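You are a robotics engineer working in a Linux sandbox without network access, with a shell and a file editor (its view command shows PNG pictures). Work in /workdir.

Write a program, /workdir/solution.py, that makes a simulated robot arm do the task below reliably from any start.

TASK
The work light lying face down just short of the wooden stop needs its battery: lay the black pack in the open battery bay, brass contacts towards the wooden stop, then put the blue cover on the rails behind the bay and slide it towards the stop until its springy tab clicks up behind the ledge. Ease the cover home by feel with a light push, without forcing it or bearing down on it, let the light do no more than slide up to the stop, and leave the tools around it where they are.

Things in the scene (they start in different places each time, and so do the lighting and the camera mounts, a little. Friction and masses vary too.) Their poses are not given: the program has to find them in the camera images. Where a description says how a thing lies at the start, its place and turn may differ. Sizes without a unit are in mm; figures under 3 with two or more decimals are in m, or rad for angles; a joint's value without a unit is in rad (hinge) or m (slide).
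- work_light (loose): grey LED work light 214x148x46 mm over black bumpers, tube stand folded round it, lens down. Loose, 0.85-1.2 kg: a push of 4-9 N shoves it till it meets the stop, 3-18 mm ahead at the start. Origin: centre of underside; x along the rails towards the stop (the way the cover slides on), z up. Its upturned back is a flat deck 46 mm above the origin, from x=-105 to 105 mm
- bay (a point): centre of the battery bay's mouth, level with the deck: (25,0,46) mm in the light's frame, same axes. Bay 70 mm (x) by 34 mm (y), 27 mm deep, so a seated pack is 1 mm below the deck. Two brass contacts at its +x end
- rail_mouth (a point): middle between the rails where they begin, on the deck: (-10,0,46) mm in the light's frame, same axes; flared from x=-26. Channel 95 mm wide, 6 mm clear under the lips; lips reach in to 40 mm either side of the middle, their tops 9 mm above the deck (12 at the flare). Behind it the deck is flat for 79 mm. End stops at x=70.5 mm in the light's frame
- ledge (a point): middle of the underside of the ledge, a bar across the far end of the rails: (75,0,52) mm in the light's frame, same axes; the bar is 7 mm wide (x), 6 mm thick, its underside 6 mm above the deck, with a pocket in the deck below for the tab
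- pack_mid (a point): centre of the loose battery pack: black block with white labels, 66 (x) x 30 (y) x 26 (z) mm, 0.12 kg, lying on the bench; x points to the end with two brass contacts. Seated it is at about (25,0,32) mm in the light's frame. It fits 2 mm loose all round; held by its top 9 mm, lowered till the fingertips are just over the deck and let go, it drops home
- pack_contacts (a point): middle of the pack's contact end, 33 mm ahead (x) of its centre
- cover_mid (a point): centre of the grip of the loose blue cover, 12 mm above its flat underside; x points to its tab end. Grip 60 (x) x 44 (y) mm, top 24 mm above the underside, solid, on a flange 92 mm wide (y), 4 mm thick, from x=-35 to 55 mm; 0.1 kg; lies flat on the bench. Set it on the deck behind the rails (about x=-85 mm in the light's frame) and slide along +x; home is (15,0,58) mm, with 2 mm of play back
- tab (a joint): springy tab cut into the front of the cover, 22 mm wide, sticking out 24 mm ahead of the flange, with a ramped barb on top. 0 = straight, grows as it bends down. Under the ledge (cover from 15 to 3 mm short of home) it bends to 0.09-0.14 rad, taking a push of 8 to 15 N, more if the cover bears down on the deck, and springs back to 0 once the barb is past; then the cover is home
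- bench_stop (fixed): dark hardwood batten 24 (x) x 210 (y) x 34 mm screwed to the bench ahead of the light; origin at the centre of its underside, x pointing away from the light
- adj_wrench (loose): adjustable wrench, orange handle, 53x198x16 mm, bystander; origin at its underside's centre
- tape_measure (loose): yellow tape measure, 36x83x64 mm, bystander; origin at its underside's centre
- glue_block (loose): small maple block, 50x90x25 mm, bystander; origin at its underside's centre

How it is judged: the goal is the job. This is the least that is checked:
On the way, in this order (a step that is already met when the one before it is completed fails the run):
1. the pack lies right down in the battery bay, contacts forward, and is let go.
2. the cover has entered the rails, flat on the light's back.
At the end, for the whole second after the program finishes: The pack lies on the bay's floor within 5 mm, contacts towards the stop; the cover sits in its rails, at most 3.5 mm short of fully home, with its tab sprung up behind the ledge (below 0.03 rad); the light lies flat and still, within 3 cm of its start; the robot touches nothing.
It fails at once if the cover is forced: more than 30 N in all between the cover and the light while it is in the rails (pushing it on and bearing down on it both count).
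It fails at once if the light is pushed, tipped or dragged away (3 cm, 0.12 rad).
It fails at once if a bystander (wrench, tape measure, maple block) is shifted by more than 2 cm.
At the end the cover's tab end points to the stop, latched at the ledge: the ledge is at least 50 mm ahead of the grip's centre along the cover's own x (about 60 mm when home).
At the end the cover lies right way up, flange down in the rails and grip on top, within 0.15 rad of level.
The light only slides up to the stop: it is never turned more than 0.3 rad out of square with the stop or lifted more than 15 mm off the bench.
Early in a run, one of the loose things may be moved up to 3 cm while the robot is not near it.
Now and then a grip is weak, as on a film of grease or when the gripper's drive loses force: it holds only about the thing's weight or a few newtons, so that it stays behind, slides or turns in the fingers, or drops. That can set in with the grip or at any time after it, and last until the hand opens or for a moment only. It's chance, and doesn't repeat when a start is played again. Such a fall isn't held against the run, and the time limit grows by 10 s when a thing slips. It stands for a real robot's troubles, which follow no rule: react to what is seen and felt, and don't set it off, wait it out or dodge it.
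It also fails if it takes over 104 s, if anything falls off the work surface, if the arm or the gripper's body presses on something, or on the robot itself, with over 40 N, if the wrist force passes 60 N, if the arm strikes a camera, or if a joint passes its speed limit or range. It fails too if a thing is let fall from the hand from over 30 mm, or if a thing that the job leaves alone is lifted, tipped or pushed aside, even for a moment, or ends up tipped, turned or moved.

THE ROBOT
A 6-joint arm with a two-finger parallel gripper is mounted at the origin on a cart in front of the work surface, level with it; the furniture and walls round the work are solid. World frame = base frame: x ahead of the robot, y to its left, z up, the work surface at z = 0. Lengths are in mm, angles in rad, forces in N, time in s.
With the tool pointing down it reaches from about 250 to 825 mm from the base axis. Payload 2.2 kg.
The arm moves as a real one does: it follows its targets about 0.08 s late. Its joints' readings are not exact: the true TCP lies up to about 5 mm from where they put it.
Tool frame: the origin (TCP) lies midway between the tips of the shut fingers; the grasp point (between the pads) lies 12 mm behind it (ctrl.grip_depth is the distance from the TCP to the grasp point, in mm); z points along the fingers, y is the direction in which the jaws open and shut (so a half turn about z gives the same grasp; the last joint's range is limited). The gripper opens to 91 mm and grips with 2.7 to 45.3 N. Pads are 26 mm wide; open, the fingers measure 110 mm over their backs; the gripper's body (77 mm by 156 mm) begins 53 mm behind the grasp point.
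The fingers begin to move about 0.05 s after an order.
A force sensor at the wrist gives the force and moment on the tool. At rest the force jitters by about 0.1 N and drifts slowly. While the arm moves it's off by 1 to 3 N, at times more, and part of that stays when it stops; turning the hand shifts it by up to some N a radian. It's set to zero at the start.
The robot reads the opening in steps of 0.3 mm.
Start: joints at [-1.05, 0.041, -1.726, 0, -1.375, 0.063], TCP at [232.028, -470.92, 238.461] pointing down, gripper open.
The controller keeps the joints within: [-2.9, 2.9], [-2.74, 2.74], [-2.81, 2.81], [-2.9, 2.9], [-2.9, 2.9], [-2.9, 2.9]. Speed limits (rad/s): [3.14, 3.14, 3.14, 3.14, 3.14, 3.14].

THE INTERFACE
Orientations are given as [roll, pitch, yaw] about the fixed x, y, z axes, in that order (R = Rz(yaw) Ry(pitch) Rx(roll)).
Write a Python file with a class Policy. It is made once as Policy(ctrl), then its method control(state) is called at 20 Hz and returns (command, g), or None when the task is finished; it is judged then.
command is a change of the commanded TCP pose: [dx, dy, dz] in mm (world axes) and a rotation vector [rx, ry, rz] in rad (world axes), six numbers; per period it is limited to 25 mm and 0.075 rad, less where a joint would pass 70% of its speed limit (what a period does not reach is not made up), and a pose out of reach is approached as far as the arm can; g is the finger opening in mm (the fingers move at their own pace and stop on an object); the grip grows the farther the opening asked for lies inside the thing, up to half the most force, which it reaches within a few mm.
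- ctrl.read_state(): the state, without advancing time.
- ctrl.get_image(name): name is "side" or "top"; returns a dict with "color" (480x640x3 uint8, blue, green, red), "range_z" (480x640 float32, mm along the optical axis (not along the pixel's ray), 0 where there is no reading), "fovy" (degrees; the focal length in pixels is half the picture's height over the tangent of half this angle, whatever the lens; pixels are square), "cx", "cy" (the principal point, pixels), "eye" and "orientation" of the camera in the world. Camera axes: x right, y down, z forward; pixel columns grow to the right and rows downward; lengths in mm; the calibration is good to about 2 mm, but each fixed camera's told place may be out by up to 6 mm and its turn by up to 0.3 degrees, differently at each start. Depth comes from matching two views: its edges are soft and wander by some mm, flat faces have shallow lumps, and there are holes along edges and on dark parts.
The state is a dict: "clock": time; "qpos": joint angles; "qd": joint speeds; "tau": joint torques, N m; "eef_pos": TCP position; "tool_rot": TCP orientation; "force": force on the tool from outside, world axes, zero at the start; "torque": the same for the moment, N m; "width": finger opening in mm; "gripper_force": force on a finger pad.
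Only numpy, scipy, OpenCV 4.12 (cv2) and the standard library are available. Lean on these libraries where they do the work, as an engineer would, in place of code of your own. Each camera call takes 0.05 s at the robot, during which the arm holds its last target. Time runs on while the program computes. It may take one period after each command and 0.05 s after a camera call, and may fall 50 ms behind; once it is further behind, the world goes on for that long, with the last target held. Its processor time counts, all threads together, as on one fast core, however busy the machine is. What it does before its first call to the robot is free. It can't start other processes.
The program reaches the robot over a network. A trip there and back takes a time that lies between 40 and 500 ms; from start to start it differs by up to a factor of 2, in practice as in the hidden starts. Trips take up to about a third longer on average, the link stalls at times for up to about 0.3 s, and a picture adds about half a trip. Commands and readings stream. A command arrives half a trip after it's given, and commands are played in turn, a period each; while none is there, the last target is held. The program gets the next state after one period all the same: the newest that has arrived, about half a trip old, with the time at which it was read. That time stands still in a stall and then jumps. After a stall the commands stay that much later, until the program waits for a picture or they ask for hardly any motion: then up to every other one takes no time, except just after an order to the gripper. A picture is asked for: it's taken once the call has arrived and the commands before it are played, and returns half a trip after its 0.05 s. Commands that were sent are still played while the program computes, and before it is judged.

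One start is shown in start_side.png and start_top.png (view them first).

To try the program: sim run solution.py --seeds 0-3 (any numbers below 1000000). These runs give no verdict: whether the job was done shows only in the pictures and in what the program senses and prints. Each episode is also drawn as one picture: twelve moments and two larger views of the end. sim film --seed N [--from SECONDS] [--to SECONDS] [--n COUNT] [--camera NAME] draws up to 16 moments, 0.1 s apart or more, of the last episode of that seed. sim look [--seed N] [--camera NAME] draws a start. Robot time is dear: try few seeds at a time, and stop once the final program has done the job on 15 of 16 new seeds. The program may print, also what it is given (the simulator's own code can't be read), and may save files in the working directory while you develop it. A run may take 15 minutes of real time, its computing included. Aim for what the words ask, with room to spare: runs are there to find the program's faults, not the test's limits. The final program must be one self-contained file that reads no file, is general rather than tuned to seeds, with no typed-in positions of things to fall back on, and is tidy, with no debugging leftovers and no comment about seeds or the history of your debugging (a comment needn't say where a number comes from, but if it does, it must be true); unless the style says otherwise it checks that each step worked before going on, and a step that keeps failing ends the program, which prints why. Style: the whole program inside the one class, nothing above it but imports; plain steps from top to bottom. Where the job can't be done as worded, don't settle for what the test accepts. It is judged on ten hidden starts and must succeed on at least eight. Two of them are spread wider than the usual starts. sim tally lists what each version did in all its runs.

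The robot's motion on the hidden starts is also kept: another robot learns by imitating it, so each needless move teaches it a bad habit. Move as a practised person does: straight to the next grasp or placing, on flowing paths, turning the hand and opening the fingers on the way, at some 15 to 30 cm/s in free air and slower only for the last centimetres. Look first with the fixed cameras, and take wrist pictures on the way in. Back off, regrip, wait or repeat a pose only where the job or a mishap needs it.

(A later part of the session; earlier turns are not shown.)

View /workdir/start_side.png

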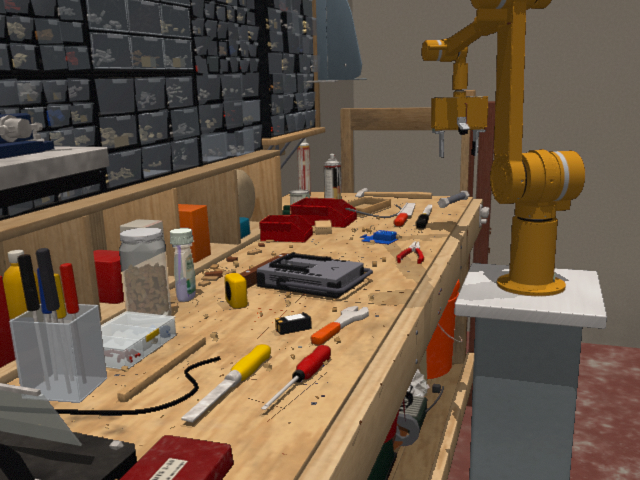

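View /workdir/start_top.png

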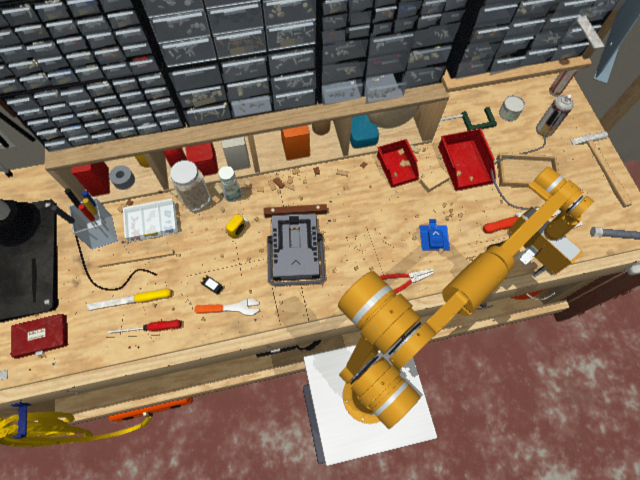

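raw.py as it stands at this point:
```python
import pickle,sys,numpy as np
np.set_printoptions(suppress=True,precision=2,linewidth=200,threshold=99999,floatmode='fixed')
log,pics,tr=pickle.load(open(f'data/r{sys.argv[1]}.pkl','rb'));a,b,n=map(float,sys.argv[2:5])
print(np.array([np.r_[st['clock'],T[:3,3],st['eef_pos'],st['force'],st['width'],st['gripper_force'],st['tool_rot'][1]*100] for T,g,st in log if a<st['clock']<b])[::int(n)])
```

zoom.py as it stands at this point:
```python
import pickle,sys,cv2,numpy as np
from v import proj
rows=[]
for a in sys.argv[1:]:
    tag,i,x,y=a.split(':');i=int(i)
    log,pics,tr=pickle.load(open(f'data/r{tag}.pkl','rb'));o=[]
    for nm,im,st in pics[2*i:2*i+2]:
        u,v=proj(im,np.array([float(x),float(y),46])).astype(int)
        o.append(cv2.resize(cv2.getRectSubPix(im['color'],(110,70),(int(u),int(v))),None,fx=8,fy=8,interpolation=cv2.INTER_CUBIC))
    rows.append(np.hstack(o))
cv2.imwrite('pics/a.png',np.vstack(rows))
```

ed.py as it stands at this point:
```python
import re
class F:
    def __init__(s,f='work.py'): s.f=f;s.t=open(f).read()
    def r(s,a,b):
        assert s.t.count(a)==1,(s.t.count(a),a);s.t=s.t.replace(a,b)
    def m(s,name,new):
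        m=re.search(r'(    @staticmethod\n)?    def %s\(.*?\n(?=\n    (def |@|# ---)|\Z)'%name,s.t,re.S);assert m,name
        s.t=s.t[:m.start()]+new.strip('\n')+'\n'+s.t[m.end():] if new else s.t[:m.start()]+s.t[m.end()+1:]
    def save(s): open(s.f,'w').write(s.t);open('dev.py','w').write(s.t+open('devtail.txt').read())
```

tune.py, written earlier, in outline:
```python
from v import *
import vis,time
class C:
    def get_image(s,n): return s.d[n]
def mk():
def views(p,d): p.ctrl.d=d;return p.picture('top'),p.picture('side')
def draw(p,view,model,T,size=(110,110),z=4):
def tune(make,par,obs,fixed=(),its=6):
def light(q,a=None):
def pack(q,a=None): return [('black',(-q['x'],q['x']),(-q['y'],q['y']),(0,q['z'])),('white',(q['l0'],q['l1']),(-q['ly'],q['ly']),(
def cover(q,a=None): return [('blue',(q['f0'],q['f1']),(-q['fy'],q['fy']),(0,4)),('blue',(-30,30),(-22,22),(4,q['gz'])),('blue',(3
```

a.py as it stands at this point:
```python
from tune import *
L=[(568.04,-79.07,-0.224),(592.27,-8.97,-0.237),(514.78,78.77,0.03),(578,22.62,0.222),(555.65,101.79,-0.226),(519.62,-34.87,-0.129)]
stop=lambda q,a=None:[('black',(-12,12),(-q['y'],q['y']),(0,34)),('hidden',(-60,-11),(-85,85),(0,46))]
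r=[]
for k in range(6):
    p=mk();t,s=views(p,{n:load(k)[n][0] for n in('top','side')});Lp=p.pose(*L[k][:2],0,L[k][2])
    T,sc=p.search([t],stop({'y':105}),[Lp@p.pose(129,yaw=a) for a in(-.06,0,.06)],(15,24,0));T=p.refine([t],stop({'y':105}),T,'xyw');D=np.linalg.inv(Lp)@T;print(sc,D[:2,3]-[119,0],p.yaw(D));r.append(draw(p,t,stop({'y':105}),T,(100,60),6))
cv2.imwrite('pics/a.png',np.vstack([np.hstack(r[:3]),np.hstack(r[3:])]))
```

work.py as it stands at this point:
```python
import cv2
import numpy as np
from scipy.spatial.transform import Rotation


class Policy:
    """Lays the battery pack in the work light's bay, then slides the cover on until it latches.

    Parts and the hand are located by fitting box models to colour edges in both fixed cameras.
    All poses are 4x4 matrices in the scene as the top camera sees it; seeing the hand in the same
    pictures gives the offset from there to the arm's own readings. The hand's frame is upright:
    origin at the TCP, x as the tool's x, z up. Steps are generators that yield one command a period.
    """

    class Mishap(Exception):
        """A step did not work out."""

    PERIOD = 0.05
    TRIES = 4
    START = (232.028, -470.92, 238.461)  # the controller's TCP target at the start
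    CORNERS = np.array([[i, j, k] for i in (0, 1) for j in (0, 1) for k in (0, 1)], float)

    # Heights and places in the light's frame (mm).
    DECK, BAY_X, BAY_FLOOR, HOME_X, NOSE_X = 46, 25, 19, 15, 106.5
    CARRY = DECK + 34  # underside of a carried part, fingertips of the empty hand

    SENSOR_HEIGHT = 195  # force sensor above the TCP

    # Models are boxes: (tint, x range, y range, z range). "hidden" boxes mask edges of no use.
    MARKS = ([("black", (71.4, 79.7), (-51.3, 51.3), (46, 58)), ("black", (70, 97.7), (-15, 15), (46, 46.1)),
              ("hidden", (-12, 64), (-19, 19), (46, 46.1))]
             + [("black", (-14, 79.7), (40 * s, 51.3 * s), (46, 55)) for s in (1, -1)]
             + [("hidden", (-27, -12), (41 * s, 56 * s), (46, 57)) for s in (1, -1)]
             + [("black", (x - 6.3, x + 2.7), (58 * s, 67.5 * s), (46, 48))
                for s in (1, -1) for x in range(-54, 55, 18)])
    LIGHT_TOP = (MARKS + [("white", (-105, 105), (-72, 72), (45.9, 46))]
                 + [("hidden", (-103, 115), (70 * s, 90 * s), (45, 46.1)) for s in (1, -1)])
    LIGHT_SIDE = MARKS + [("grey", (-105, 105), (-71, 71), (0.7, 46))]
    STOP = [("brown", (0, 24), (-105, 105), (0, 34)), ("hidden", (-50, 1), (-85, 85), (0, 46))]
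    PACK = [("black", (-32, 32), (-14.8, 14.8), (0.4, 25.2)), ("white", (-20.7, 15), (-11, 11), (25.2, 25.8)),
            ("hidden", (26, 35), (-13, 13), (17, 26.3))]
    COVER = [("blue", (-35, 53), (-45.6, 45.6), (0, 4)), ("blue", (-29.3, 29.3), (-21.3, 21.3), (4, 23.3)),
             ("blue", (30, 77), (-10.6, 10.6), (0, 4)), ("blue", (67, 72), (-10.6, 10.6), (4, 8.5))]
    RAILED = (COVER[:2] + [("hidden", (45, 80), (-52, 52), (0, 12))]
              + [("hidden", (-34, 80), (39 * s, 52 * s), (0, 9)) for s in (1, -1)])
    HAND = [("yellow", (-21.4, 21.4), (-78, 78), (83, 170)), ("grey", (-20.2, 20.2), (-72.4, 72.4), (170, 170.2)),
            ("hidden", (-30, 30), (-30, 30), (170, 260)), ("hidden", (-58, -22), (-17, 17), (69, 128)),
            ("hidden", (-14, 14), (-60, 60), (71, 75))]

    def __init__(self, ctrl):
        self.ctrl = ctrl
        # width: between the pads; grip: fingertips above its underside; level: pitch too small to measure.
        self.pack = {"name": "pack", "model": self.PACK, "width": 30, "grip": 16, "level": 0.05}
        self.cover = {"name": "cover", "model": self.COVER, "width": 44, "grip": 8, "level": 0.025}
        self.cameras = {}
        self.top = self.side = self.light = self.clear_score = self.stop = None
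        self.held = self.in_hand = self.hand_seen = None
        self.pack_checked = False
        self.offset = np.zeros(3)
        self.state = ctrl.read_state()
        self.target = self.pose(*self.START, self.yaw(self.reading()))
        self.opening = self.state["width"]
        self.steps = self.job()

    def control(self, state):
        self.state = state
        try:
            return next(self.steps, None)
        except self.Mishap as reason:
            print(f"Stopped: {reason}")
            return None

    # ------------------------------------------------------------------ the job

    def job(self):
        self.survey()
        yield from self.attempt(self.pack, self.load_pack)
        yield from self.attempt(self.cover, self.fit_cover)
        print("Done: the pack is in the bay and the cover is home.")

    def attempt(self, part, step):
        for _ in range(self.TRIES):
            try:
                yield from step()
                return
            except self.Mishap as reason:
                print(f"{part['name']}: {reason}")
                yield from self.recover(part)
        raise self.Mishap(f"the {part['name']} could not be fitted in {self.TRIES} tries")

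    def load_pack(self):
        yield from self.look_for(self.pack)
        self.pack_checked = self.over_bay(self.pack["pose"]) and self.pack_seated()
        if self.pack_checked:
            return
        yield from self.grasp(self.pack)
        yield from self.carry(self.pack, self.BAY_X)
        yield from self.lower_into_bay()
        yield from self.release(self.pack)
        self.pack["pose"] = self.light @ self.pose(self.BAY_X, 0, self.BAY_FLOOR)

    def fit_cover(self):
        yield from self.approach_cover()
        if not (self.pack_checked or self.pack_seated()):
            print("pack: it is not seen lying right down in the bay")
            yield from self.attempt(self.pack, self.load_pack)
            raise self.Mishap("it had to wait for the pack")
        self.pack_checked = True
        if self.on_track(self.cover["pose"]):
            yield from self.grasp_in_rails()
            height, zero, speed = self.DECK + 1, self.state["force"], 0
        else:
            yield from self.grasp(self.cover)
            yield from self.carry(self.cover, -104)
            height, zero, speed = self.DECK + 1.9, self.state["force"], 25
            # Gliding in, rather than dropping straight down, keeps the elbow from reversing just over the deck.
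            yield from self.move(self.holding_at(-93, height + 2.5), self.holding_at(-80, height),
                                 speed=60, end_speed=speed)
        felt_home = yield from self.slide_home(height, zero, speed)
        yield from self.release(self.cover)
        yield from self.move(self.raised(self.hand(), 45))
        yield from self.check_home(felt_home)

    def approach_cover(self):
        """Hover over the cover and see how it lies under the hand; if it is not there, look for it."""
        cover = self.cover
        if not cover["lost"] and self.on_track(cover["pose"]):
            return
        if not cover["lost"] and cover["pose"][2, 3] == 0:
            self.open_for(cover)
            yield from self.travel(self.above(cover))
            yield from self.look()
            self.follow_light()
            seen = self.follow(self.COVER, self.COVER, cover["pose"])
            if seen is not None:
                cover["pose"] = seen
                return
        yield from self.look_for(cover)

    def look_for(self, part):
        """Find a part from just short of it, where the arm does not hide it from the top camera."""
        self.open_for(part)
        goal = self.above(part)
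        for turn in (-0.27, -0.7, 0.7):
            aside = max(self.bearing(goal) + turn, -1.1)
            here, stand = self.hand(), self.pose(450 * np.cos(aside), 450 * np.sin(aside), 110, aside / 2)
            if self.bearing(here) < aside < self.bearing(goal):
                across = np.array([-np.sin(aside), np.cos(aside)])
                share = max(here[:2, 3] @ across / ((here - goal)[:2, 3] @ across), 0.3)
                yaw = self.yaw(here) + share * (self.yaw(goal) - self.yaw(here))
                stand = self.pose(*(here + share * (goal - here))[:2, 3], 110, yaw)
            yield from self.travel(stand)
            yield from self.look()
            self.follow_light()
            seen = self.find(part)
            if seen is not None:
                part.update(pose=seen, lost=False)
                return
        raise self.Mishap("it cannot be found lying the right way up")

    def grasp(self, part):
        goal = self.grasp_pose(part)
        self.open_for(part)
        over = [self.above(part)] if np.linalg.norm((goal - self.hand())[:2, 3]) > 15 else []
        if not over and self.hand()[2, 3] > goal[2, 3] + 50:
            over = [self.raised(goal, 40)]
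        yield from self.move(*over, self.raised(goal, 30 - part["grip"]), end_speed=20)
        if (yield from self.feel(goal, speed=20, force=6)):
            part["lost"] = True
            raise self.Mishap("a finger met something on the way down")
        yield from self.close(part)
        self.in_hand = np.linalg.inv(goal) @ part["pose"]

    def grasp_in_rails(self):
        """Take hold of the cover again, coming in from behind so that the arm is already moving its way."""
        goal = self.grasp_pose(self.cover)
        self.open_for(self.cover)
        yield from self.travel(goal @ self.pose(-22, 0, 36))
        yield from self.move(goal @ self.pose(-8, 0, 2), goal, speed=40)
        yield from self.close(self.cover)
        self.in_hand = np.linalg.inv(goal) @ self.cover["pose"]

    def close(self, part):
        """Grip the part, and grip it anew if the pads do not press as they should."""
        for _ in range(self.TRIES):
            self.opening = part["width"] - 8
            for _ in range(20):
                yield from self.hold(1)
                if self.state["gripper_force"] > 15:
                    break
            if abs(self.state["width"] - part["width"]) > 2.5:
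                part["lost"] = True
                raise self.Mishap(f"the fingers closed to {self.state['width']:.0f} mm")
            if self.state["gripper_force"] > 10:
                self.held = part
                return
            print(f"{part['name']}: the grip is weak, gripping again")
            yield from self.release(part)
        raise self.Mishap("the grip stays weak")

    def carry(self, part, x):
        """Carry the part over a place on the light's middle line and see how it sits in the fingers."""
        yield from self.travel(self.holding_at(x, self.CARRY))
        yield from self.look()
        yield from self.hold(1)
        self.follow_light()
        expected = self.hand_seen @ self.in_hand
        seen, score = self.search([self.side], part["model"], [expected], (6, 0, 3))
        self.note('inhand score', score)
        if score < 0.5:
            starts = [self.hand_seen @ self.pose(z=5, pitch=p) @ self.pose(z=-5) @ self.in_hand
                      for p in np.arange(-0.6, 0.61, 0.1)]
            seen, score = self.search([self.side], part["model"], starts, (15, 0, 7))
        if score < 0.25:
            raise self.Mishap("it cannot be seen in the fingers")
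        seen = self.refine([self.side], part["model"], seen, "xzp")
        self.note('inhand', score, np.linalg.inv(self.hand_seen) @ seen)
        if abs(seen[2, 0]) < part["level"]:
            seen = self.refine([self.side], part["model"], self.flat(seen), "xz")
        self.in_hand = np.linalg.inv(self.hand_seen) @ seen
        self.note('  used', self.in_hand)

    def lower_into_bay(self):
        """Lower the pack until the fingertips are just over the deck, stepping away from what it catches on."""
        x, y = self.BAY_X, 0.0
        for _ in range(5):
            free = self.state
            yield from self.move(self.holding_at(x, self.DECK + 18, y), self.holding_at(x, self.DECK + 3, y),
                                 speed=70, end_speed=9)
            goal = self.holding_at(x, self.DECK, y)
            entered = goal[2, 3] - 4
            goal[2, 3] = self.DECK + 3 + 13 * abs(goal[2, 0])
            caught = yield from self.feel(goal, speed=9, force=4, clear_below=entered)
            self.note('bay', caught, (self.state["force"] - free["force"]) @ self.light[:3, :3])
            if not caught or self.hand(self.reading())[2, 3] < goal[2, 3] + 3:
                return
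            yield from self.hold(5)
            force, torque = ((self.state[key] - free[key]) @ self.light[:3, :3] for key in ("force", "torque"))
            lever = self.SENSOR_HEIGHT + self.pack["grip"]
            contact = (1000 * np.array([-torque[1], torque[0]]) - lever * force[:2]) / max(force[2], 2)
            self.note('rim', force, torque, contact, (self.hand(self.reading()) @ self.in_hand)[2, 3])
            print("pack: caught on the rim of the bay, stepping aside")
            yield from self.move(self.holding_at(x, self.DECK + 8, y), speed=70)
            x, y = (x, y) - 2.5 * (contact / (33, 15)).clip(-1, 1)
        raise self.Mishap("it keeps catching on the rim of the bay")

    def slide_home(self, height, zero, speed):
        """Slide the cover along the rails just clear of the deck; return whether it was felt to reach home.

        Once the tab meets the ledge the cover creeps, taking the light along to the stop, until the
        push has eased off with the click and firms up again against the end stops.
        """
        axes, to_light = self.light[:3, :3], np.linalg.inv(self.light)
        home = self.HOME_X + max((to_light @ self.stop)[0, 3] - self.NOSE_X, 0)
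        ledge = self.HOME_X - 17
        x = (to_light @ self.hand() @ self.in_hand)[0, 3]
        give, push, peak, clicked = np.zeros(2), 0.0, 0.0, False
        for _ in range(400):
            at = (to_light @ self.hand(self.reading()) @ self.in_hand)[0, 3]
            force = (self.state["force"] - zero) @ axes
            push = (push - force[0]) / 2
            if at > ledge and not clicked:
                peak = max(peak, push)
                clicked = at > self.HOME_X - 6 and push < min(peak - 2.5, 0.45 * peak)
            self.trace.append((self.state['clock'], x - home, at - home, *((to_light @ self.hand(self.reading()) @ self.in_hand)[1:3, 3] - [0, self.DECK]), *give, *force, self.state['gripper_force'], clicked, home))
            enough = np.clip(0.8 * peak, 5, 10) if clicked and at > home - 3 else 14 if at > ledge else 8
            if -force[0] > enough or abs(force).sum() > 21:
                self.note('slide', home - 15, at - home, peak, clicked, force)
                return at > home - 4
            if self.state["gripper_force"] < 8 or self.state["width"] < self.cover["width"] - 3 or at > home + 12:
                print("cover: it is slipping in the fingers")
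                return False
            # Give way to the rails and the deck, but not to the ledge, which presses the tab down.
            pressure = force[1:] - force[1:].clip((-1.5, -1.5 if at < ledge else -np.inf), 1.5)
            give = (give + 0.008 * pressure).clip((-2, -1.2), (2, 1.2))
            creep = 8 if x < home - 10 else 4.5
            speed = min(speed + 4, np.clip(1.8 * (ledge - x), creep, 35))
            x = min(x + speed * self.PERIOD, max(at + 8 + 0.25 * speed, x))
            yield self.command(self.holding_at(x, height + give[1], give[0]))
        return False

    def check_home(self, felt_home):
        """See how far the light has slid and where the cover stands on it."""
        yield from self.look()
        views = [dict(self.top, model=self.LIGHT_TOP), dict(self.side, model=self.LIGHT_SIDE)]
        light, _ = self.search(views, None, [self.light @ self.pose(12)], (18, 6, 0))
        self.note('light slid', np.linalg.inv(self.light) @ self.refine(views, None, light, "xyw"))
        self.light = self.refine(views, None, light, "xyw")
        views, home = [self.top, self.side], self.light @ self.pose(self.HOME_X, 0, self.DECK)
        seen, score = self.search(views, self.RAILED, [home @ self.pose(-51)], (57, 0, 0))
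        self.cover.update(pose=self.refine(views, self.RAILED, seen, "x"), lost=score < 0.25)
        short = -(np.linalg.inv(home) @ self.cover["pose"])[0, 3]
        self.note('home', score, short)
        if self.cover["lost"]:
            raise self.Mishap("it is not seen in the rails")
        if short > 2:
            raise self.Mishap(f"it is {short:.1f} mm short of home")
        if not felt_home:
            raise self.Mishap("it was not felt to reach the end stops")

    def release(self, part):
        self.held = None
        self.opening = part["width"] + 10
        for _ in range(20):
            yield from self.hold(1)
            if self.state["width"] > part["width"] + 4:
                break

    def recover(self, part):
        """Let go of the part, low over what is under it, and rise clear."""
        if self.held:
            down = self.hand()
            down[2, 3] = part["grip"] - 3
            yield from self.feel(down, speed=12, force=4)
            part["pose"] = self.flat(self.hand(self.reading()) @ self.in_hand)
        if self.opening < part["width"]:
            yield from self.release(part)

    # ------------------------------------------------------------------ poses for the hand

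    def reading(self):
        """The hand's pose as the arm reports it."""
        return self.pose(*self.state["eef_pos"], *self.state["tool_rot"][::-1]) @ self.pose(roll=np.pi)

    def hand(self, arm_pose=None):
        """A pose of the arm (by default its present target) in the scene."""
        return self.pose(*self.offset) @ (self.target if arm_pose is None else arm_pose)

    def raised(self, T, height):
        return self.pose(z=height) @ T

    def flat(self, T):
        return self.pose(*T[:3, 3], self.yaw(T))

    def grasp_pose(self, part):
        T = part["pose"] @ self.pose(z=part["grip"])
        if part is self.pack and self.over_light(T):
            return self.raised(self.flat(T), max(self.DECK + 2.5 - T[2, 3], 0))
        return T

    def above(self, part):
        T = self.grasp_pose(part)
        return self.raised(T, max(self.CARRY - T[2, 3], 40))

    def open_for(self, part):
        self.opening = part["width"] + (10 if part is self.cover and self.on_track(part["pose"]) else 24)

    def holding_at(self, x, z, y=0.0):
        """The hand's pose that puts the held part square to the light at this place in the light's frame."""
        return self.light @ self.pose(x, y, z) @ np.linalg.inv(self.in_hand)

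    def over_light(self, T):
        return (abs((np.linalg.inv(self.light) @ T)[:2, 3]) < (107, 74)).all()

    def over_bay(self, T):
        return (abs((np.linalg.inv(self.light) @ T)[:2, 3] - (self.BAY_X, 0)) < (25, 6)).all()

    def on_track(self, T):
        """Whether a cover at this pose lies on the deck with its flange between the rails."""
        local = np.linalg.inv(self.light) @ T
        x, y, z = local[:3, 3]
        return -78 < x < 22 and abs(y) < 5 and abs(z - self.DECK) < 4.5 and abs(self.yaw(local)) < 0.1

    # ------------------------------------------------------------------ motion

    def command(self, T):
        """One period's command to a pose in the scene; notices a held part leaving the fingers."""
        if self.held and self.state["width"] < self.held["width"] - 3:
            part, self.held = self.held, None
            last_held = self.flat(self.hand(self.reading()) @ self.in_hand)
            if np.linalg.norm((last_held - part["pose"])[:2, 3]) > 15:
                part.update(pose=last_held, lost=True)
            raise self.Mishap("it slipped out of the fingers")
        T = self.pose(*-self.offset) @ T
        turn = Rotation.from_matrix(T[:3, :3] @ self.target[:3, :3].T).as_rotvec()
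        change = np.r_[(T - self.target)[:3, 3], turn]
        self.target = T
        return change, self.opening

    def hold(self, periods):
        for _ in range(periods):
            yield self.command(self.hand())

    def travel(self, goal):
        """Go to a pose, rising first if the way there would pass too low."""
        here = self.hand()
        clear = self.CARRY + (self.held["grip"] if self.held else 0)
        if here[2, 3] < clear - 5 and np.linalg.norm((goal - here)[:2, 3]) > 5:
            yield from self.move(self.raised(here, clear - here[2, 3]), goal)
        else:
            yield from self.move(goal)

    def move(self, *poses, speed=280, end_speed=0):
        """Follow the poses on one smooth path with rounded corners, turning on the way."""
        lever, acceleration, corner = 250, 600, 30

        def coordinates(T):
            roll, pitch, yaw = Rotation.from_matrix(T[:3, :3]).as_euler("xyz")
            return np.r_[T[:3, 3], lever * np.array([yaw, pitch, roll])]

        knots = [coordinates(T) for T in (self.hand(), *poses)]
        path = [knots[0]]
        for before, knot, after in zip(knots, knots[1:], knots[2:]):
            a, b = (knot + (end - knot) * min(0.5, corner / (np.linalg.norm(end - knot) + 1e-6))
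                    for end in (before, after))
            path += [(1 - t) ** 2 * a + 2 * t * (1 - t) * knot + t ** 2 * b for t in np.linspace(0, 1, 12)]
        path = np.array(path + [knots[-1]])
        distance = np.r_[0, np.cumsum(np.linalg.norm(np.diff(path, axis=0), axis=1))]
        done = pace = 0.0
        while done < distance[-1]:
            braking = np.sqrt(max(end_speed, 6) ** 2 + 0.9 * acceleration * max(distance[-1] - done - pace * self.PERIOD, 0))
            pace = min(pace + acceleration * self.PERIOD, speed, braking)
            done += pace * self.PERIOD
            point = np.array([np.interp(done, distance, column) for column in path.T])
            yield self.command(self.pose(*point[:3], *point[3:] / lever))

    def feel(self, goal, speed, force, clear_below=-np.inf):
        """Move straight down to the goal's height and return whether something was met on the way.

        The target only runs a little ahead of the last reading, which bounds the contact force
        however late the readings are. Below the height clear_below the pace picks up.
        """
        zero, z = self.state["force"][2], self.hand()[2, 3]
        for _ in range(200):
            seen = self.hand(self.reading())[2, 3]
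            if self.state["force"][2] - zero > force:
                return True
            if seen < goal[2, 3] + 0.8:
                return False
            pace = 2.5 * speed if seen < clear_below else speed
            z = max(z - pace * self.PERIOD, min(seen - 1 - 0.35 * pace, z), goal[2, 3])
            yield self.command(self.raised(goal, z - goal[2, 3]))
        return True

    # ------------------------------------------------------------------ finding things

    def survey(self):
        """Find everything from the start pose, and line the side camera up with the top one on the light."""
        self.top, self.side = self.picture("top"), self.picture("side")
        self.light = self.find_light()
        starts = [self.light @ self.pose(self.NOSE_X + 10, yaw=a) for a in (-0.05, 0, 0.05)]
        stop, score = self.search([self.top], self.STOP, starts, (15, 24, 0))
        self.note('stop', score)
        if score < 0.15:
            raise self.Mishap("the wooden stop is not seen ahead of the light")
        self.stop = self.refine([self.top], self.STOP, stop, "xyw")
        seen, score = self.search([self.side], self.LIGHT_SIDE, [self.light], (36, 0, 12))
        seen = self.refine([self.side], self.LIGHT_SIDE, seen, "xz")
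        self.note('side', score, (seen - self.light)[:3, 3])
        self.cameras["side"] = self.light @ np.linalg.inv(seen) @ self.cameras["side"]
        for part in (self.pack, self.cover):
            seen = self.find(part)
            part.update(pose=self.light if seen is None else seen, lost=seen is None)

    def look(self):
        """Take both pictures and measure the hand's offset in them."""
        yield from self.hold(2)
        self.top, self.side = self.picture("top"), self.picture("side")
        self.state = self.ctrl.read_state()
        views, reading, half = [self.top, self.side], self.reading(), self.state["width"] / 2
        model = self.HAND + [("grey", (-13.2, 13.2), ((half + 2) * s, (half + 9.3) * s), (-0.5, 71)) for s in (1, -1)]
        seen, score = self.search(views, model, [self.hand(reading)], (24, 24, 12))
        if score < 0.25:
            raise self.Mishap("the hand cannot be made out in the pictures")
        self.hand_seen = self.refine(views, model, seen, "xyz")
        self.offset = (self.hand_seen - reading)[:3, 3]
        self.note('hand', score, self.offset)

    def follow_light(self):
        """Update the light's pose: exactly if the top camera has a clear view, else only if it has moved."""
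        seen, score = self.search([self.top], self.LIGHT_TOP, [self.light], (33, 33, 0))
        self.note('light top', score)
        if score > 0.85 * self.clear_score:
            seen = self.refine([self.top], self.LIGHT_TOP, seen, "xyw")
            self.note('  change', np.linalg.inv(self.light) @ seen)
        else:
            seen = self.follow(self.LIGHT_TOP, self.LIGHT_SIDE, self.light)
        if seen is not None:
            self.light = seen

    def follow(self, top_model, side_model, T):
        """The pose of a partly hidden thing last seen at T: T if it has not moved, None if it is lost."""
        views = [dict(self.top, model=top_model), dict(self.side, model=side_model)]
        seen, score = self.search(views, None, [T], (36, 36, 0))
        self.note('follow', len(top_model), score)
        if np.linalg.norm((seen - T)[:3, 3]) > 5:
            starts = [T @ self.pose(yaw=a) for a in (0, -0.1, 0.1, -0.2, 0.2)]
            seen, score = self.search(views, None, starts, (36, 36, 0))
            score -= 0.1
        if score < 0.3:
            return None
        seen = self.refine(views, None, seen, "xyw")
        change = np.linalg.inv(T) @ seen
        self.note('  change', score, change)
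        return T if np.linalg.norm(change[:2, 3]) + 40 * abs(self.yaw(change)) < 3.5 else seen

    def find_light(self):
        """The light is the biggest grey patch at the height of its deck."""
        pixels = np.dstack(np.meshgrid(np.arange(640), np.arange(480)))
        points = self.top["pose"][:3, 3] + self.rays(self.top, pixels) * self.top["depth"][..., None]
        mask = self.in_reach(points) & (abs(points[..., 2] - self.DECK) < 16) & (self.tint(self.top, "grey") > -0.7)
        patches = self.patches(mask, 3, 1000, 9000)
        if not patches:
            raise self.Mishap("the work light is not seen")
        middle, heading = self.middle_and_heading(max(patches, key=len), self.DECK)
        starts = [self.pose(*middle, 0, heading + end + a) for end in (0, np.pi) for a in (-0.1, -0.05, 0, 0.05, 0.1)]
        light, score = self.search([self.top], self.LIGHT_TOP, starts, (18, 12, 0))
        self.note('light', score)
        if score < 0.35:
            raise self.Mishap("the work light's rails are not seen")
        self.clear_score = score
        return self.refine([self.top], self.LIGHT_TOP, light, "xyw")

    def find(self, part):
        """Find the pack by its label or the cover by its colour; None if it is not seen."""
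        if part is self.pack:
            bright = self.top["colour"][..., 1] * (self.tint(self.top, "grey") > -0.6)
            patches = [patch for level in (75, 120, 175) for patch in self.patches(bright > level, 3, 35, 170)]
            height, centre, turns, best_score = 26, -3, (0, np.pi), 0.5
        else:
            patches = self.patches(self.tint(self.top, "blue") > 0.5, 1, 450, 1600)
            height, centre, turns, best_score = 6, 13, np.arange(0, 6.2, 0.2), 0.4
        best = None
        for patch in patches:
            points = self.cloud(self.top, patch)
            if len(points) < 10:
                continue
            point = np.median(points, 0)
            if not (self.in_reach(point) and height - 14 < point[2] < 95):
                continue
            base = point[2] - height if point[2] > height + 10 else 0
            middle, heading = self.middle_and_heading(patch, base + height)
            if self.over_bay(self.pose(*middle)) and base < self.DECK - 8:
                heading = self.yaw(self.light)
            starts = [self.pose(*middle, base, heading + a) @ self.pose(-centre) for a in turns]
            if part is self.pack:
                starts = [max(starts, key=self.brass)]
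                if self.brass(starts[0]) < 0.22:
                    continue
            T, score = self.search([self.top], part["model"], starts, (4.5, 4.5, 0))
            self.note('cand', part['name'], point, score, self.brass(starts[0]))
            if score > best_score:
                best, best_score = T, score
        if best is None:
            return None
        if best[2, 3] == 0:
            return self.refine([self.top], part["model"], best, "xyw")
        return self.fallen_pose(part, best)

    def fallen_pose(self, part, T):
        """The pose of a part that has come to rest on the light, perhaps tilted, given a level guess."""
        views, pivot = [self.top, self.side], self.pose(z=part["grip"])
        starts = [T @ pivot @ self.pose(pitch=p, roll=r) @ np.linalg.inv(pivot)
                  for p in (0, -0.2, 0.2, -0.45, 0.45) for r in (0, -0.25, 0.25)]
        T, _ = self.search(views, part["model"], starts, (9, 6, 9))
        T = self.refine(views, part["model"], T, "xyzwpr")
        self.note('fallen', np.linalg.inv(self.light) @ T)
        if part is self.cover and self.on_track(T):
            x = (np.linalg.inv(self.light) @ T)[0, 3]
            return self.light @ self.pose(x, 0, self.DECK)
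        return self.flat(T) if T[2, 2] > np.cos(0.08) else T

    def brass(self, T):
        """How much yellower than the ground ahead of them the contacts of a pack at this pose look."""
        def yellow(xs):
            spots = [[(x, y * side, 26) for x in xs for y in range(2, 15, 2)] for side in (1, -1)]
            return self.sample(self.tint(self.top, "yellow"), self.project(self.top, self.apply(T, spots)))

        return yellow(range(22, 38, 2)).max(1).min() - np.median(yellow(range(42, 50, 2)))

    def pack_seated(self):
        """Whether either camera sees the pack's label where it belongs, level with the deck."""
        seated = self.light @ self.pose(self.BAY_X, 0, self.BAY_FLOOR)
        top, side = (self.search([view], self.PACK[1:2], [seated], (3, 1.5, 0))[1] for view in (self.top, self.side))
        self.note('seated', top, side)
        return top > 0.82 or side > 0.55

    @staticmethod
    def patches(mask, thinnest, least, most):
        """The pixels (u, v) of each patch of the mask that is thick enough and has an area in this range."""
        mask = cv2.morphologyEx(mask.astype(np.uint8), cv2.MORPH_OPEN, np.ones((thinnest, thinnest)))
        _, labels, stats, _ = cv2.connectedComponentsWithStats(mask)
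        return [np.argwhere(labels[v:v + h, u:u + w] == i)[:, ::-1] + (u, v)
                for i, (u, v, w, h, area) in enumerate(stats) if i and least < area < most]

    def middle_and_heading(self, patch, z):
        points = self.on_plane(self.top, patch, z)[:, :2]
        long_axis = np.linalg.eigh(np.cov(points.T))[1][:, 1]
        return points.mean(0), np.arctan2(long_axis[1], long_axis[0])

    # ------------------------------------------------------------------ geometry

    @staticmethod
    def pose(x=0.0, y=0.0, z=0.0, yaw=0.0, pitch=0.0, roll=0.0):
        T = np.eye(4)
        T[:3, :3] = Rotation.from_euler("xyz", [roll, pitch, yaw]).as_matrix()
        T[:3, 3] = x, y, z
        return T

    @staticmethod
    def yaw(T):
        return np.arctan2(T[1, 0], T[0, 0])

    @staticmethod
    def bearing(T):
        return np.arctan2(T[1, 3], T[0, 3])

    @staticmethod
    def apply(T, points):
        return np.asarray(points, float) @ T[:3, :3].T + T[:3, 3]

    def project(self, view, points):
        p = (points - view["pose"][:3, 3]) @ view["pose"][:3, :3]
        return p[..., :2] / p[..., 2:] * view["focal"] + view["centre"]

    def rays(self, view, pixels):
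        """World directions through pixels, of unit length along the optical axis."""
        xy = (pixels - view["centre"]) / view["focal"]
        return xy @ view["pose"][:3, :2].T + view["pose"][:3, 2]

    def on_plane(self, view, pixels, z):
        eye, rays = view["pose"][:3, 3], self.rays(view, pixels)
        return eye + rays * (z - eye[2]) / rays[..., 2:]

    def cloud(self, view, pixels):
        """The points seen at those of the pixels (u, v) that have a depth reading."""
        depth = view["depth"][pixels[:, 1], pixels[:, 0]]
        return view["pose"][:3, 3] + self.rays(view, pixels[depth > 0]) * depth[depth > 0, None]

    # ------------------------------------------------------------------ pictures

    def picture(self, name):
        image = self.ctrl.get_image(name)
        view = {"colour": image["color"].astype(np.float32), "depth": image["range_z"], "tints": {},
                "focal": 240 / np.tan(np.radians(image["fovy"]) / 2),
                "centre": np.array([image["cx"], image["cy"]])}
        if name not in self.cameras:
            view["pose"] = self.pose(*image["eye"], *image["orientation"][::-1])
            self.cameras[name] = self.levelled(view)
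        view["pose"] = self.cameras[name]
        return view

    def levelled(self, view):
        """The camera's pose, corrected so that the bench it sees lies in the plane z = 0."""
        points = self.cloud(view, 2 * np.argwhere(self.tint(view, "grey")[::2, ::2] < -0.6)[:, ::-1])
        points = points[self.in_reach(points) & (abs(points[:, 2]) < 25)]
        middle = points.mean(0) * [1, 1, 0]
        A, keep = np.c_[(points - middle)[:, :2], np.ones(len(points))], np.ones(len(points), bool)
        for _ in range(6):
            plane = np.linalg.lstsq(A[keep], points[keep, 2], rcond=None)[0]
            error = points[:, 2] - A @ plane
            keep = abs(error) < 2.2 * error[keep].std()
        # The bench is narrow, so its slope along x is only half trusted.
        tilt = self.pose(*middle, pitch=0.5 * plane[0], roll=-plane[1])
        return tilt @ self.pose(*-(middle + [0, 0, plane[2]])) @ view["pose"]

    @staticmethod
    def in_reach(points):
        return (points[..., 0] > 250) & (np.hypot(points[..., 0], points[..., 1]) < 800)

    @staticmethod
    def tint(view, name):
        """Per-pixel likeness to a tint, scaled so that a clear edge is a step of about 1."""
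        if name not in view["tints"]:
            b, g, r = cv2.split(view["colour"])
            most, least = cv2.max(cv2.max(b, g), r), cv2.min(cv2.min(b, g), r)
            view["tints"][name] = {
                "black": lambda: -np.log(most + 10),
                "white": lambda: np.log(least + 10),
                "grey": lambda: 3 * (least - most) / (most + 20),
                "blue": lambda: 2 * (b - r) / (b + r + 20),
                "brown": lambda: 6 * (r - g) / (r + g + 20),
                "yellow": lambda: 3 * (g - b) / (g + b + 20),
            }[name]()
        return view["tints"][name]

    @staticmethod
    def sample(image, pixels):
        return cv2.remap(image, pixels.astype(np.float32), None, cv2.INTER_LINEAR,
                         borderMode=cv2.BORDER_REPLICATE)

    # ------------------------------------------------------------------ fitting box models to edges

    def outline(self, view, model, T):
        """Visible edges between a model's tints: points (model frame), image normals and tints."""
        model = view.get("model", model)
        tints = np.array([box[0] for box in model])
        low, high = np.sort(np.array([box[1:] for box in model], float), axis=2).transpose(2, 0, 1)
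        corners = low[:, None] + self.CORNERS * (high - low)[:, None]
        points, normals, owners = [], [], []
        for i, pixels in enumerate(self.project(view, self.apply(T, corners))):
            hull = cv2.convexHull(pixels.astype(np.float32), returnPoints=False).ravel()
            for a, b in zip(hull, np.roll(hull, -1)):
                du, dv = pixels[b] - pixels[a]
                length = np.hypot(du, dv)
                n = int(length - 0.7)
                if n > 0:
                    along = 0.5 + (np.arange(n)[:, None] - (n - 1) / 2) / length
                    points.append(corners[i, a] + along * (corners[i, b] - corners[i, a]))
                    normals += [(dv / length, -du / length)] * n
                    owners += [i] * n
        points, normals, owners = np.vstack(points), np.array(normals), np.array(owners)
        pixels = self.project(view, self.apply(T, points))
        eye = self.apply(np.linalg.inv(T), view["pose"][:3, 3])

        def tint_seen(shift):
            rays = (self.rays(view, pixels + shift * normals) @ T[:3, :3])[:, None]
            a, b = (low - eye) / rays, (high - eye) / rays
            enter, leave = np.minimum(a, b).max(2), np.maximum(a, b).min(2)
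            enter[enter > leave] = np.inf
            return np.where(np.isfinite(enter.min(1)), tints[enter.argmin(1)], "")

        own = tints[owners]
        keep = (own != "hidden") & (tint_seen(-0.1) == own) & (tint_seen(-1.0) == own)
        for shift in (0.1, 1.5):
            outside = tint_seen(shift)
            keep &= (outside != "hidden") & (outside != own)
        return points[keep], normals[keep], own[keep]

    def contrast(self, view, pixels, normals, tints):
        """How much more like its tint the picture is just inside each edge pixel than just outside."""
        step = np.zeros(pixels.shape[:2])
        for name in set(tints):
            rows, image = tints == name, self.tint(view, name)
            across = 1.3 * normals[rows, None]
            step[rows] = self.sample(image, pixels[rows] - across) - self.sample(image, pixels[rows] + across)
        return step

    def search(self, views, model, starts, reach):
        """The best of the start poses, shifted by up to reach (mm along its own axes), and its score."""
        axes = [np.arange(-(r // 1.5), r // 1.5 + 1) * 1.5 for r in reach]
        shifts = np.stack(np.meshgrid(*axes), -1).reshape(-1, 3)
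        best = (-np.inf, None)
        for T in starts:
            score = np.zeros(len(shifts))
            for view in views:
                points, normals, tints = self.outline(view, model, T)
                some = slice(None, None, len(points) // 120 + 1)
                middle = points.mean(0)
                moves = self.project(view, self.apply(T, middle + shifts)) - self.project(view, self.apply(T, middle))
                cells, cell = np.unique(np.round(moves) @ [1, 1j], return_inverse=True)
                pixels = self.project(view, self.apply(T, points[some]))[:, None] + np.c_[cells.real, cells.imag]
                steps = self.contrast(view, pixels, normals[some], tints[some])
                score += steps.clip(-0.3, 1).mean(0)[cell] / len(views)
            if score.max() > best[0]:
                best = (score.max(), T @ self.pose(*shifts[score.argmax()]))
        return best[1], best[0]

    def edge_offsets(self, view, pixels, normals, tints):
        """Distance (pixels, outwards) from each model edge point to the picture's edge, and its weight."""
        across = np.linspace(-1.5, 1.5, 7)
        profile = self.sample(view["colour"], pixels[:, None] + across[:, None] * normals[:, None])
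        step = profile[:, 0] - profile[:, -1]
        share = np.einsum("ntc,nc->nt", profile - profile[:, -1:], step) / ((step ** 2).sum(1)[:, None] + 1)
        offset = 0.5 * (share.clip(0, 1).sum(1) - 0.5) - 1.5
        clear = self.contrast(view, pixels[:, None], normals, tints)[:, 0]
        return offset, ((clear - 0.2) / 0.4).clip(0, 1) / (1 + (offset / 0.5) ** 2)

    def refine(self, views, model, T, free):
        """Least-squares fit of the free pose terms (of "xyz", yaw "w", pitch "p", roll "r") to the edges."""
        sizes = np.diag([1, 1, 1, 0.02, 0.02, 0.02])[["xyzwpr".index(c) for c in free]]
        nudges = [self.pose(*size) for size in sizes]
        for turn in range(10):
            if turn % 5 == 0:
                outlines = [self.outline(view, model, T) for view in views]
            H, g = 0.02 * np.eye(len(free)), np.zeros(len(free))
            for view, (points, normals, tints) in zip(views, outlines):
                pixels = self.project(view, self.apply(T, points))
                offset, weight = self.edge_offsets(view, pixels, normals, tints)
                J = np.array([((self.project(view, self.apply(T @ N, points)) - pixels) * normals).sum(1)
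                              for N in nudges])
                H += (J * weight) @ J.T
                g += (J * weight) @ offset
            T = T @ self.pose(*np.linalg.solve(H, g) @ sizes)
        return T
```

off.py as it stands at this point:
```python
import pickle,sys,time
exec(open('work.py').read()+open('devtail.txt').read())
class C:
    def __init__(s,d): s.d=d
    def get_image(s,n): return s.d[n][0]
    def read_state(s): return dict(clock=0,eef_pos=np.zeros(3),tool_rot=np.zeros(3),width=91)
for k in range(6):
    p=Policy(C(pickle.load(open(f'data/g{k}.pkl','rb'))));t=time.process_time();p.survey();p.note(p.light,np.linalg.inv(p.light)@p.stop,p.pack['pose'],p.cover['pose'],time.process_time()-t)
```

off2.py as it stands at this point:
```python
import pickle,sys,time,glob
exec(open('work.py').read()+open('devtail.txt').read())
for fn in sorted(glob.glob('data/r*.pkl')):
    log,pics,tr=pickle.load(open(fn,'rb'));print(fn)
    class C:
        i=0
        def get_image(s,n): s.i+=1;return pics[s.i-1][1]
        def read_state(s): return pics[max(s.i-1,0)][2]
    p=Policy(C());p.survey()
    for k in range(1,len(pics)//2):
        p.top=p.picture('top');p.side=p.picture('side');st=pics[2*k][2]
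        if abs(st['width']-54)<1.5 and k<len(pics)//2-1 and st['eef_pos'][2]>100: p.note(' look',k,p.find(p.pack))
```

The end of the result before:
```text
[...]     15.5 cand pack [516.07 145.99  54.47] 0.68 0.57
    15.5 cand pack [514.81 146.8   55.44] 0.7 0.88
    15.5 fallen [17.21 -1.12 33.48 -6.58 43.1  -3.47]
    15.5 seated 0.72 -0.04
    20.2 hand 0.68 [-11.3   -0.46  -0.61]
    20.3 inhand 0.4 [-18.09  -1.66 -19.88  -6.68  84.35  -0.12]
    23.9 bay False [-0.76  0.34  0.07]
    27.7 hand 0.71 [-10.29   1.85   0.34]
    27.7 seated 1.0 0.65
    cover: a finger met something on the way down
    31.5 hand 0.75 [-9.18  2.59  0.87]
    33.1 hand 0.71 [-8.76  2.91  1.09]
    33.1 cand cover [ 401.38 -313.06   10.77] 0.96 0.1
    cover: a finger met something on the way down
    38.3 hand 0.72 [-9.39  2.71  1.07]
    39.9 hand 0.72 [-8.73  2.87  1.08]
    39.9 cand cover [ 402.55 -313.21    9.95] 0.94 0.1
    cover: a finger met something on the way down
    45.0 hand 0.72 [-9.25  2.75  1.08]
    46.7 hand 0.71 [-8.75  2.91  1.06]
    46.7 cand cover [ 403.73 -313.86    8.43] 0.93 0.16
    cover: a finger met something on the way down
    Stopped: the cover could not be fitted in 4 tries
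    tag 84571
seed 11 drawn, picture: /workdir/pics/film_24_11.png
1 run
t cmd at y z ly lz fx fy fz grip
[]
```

```bash
cd /workdir; python3 raw.py 84571 16 30 6; python3 zoom.py 84571:4:520:130
```

```bash
cd /workdir; sim film --seed 11 --from 17 --to 28 --n 12 --camera side
```

View /workdir/pics/a.png

```text
[[  16.02  485.31   62.83  101.66  460.74   17.89  106.69    0.72   -0.40    0.39   53.90    0.00    0.83]
 [  16.32  508.56  114.42   93.31  483.29   68.64   98.26    0.62    0.14    0.51   53.90    0.00    1.08]
 [  16.62  522.25  144.80   80.83  505.45  117.02   90.25   -0.03    0.76   -0.06   53.90    0.00    1.04]
 [  16.92  522.90  146.24   63.57  519.20  143.10   75.83    0.54    0.61    0.18   53.90    0.00    0.56]
 [  17.22  522.90  146.24   58.15  523.57  145.93   63.64    0.35   -0.37    0.31   53.90    0.00   -0.05]
 [  17.52  522.90  146.24   52.15  525.43  147.09   59.38    0.59    0.01    0.08   53.90    0.00   -0.38]
 [  17.81  522.90  146.24   48.15  523.43  146.45   51.73    0.84   -0.02    0.47   53.90    0.00   -0.07]
 [  18.12  522.90  146.24   48.15  523.14  146.38   48.72   -1.91   -0.55    8.48   53.90    4.03   -0.01]
 [  18.42  522.91  146.24   48.76  523.76  147.26   48.70    1.61    2.85    3.68   30.45   22.35   -0.23]
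 [  18.72  523.22  146.26   64.99  523.73  147.15   48.74    2.55    3.56    4.84   30.45   24.32   -1.43]
 [  19.02  523.58  146.28   84.09  520.88  144.91   63.30    0.48    1.25   -1.92   29.75   22.65  -17.32]
 [  19.32  523.77  146.29   93.96  520.78  144.29   81.08    0.24    0.27   -0.66   29.75   22.65  -33.11]
 [  19.62  523.81  146.29   96.12  521.71  144.57   90.58   -0.20   -0.07   -0.91   29.75   22.65  -40.97]
 [  20.46  523.64  146.41   95.76  523.76  146.28   96.06    0.11    0.08   -1.26   29.75   22.65  -42.97]
 [  20.76  523.21  146.72   94.80  523.99  146.44   95.88   -0.15    0.17   -1.09   29.75   22.65  -47.56]
 [  21.06  522.79  147.04   93.84  523.27  146.89   94.86   -0.25   -0.02   -0.78   29.75   22.65  -55.85]
 [  21.35  522.36  147.35   92.89  522.84  147.27   93.96   -0.27    0.07   -0.91   29.75   22.65  -63.94]
 [  21.66  521.93  147.66   90.88  522.36  147.66   93.01   -0.45    0.36   -1.04   29.75   22.65  -72.49]
 [  21.96  521.69  147.83   79.97  522.75  150.76   93.34   -1.06    0.26   -0.88   29.75   22.65  -80.85]
 [  22.25  521.69  147.83   76.39  521.40  152.44   81.12   -0.34    0.31   -1.38   29.75   22.65  -84.10]
 [  22.56  521.69  147.83   73.69  521.73  149.40   76.71   -0.49    0.26   -1.04   29.75   22.65  -84.13]
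 [  22.86  521.69  147.83   70.99  522.01  148.15   73.62   -0.16    0.22   -0.70   29.75   22.65  -84.14]
 [  23.16  521.69  147.83   68.29  521.56  147.49   70.43   -0.48    0.06   -0.90   29.75   22.65  -84.13]
 [  23.46  521.69  147.83   62.89  521.80  147.37   68.06   -0.39    0.69   -1.11   29.75   22.65  -84.21]
 [  23.75  521.69  147.83   59.30  522.22  147.28   62.61   -0.42    0.45   -0.94   29.75   22.65  -84.33]
 [  24.06  521.69  147.83   59.30  521.71  147.47   59.29   -0.25    1.89    2.29   30.80    1.12  -84.19]
 [  24.36  520.12  141.42   77.95  521.81  148.50   59.34    0.41    6.22    5.68   40.60    2.82  -84.14]
 [  24.66  505.20   80.21   80.61  518.22  134.88   76.55   -1.83    0.79    0.22   66.85    0.00  -81.33]
 [  24.95  487.97    9.54   80.61  504.18   78.41   77.84   -0.92   -0.25    0.11   67.90    0.00  -71.53]
 [  25.25  470.74  -61.14   80.61  489.65   37.00   71.49   -0.02   -0.19    0.12   67.90    0.00  -63.43]
 [  25.56  453.51 -131.81   80.61  477.79  -14.30   71.95   -0.93    0.60    0.25   67.90    0.00  -54.61]
 [  25.85  436.28 -202.49   80.61  462.53  -81.59   74.77   -0.44    0.62    0.29   67.90    0.00  -43.26]
 [  26.15  421.89 -261.52   80.61  445.86 -149.83   74.76    0.63    0.65    0.64   67.90    0.00  -31.15]
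 [  26.46  412.31 -300.81   80.61  432.02 -207.05   74.75    0.01    0.18    1.38   67.90    0.00  -21.08]
 [  26.76  407.42 -320.87   80.61  425.11 -244.12   77.22    0.68    0.41    0.43   67.90    0.00  -14.80]
 [  27.06  406.41 -325.03   80.61  422.56 -262.08   79.16    0.32    0.05    0.37   67.90    0.00  -11.91]
 [  27.90  405.95 -326.08   65.66  422.18 -264.85   79.66    0.42    0.25    0.24   67.90    0.00  -11.45]
 [  28.21  405.40 -327.34   37.08  425.10 -269.31   62.79    0.33    0.30    0.72   67.90    0.00  -11.70]
 [  28.51  405.40 -327.34   28.66  421.18 -267.84   33.66    0.03    0.92    0.12   67.90    0.00  -11.30]
 [  28.80  405.40 -327.34   22.66  421.36 -267.62   27.22    0.35    0.12    0.50   67.90    0.00  -11.46]
 [  29.11  405.40 -327.34   44.16  422.76 -268.62   25.10   -7.52    5.21   32.55   67.90   16.16  -11.72]
 [  29.41  381.28 -334.91   84.96  415.76 -263.42   43.76    0.44    0.68   -0.90   67.90    0.00  -10.79]
 [  29.71  338.62 -348.30   94.32  392.96 -276.56   84.45    0.63    0.49    0.08   67.90    0.00  -12.02]]
```

```text
picture: /workdir/pics/part_0_11.png
```

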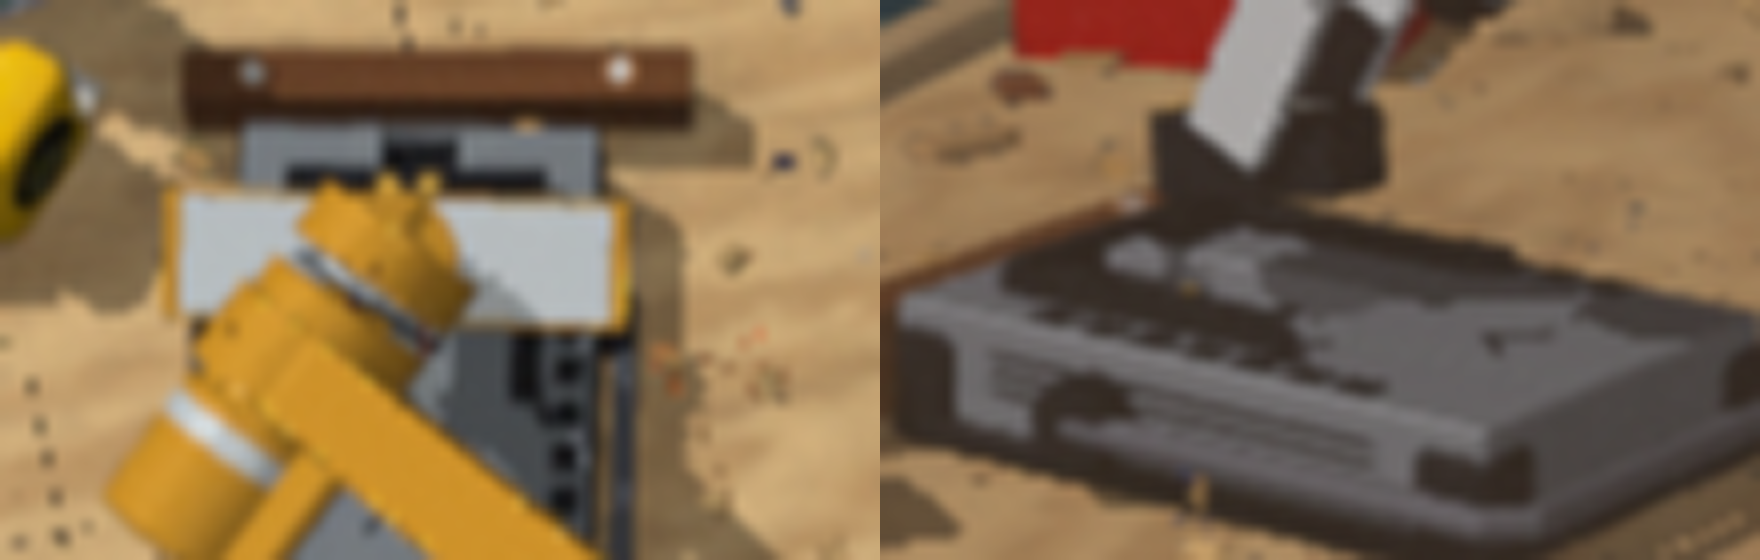

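```bash
cd /workdir; cat > e8.py <<'E'
from ed import F
f=F()
f.r('''            starts = [self.hand_seen @ self.pose(z=5, pitch=p) @ self.pose(z=-5) @ self.in_hand
                      for p in np.arange(-0.6, 0.61, 0.1)]
            seen, score = self.search([self.side], part["model"], starts, (15, 0, 7))
        if score < 0.25:''','''            starts = [self.hand_seen @ self.pose(z=5, pitch=p) @ self.pose(z=-5) @ self.flat(self.in_hand)
                      for p in np.arange(-0.5, 0.51, 0.1)]
            slipped, slipped_score = self.search([self.side], part["model"], starts, (12, 0, 6))
            self.note('wide', slipped_score, np.linalg.inv(self.hand_seen) @ slipped)
            if slipped_score > score + 0.12:
                seen, score = slipped, slipped_score
        if score < 0.2:''')
f.r('''        yield from self.close(part)
        self.in_hand = np.linalg.inv(goal) @ part["pose"]
''','''        yield from self.close(part, goal)
''')
f.r('''        yield from self.close(self.cover)
        self.in_hand = np.linalg.inv(goal) @ self.cover["pose"]
''','''        yield from self.close(self.cover, goal)
''')
f.r("def close(self, part):","def close(self, part, hand):")
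f.r('''                self.held = part
''','''                # The pads centre the part and square it up, all but its pitch.
                lying = np.linalg.inv(hand) @ part["pose"]
                self.in_hand = self.pose(lying[0, 3], 0, lying[2, 3], pitch=-np.arcsin(lying[2, 0]))
                self.held = part
''')
f.r('''        lever, acceleration, corner = 250, 600, 30
''','''        lever, acceleration, corner = np.array([250, 800, 800]), 600, 30
''')
f.r('''        if here[2, 3] < clear - 5 and np.linalg.norm((goal - here)[:2, 3]) > 5:''','''        if here[2, 3] < clear - 5:''')
f.r('''        seen, score = self.search(views, model, [self.hand(reading)]''','''        if np.linalg.norm((reading - self.target)[:3, 3]) > 5 or abs(reading - self.target)[:3, :3].max() > 0.015:
            print("The arm fell short of its target; carrying on from where it is.")
            self.target = reading
        seen, score = self.search(views, model, [self.hand(reading)]''')
f.r("if self.brass(starts[0]) < 0.22:","if not 0.22 < self.brass(starts[0]) < 1.3:")
f.save()
E
python3 e8.py; cat > a.py <<'E'
import pickle,sys
from tune import draw
exec(open('work.py').read()+open('devtail.txt').read())
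log,pics,tr=pickle.load(open(f'data/r84571.pkl','rb'))
class C:
    i=0
    def get_image(s,n): s.i+=1;return pics[s.i-1][1]
    def read_state(s): return pics[max(s.i-1,0)][2]
c=C();p=Policy(c);p.survey();c.i=8;p.offset=np.array([-11,0,0.]);p.state=pics[9][2];p.target=p.reading()
p.travel=lambda g:iter(())
p.in_hand=p.pose(-6.7,0,-14.5,pitch=.43);list(p.carry(p.pack,25))
cv2.imwrite('pics/a.png',draw(p,p.side,p.PACK,p.hand_seen@p.in_hand,(70,50),12))
import glob
for fn in glob.glob('data/r*.pkl'):
    log,pics,tr=pickle.load(open(fn,'rb'));o=[]
    for n,im,st in pics[3::2]:
        T=[l[0] for l in log if l[2]['clock']<st['clock']-.25][-1];p.state=st;o.append((round(np.linalg.norm((p.reading()-T)[:3,3]),1),round(abs(p.reading()-T)[:3,:3].max(),3)))
    print(np.max(o,0)*[1,1000],end=' ')
E
python3 a.py | tail -9
```

View /workdir/pics/a.png

```text
20.2 hand 0.7 [-11.3   -0.46  -0.61]
20.2 light top 0.46
20.2 follow 24 0.46
20.2   change 0.46 [ 0.32 -0.83  0.    0.    0.   -0.7 ]
20.2 inhand score 0.32
20.2 wide 0.34 [ -9.37  -0.   -13.81  -0.    50.     0.  ]
20.2 inhand 0.32 [-11.09   0.   -16.19  -0.    59.1   -0.  ]
20.2   used [-11.09   0.   -16.19  -0.    59.1   -0.  ]
[1.5 2. ] [2.2 3. ] [2.2 3. ] [1.4 4. ] [1.5 2. ] [1.5 3. ] [1.5 2. ] [1.6 2. ] [ 63.2 126. ] [1.5 1. ] [2.7 2. ] [1.6 3. ] [1.6 2. ]
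```

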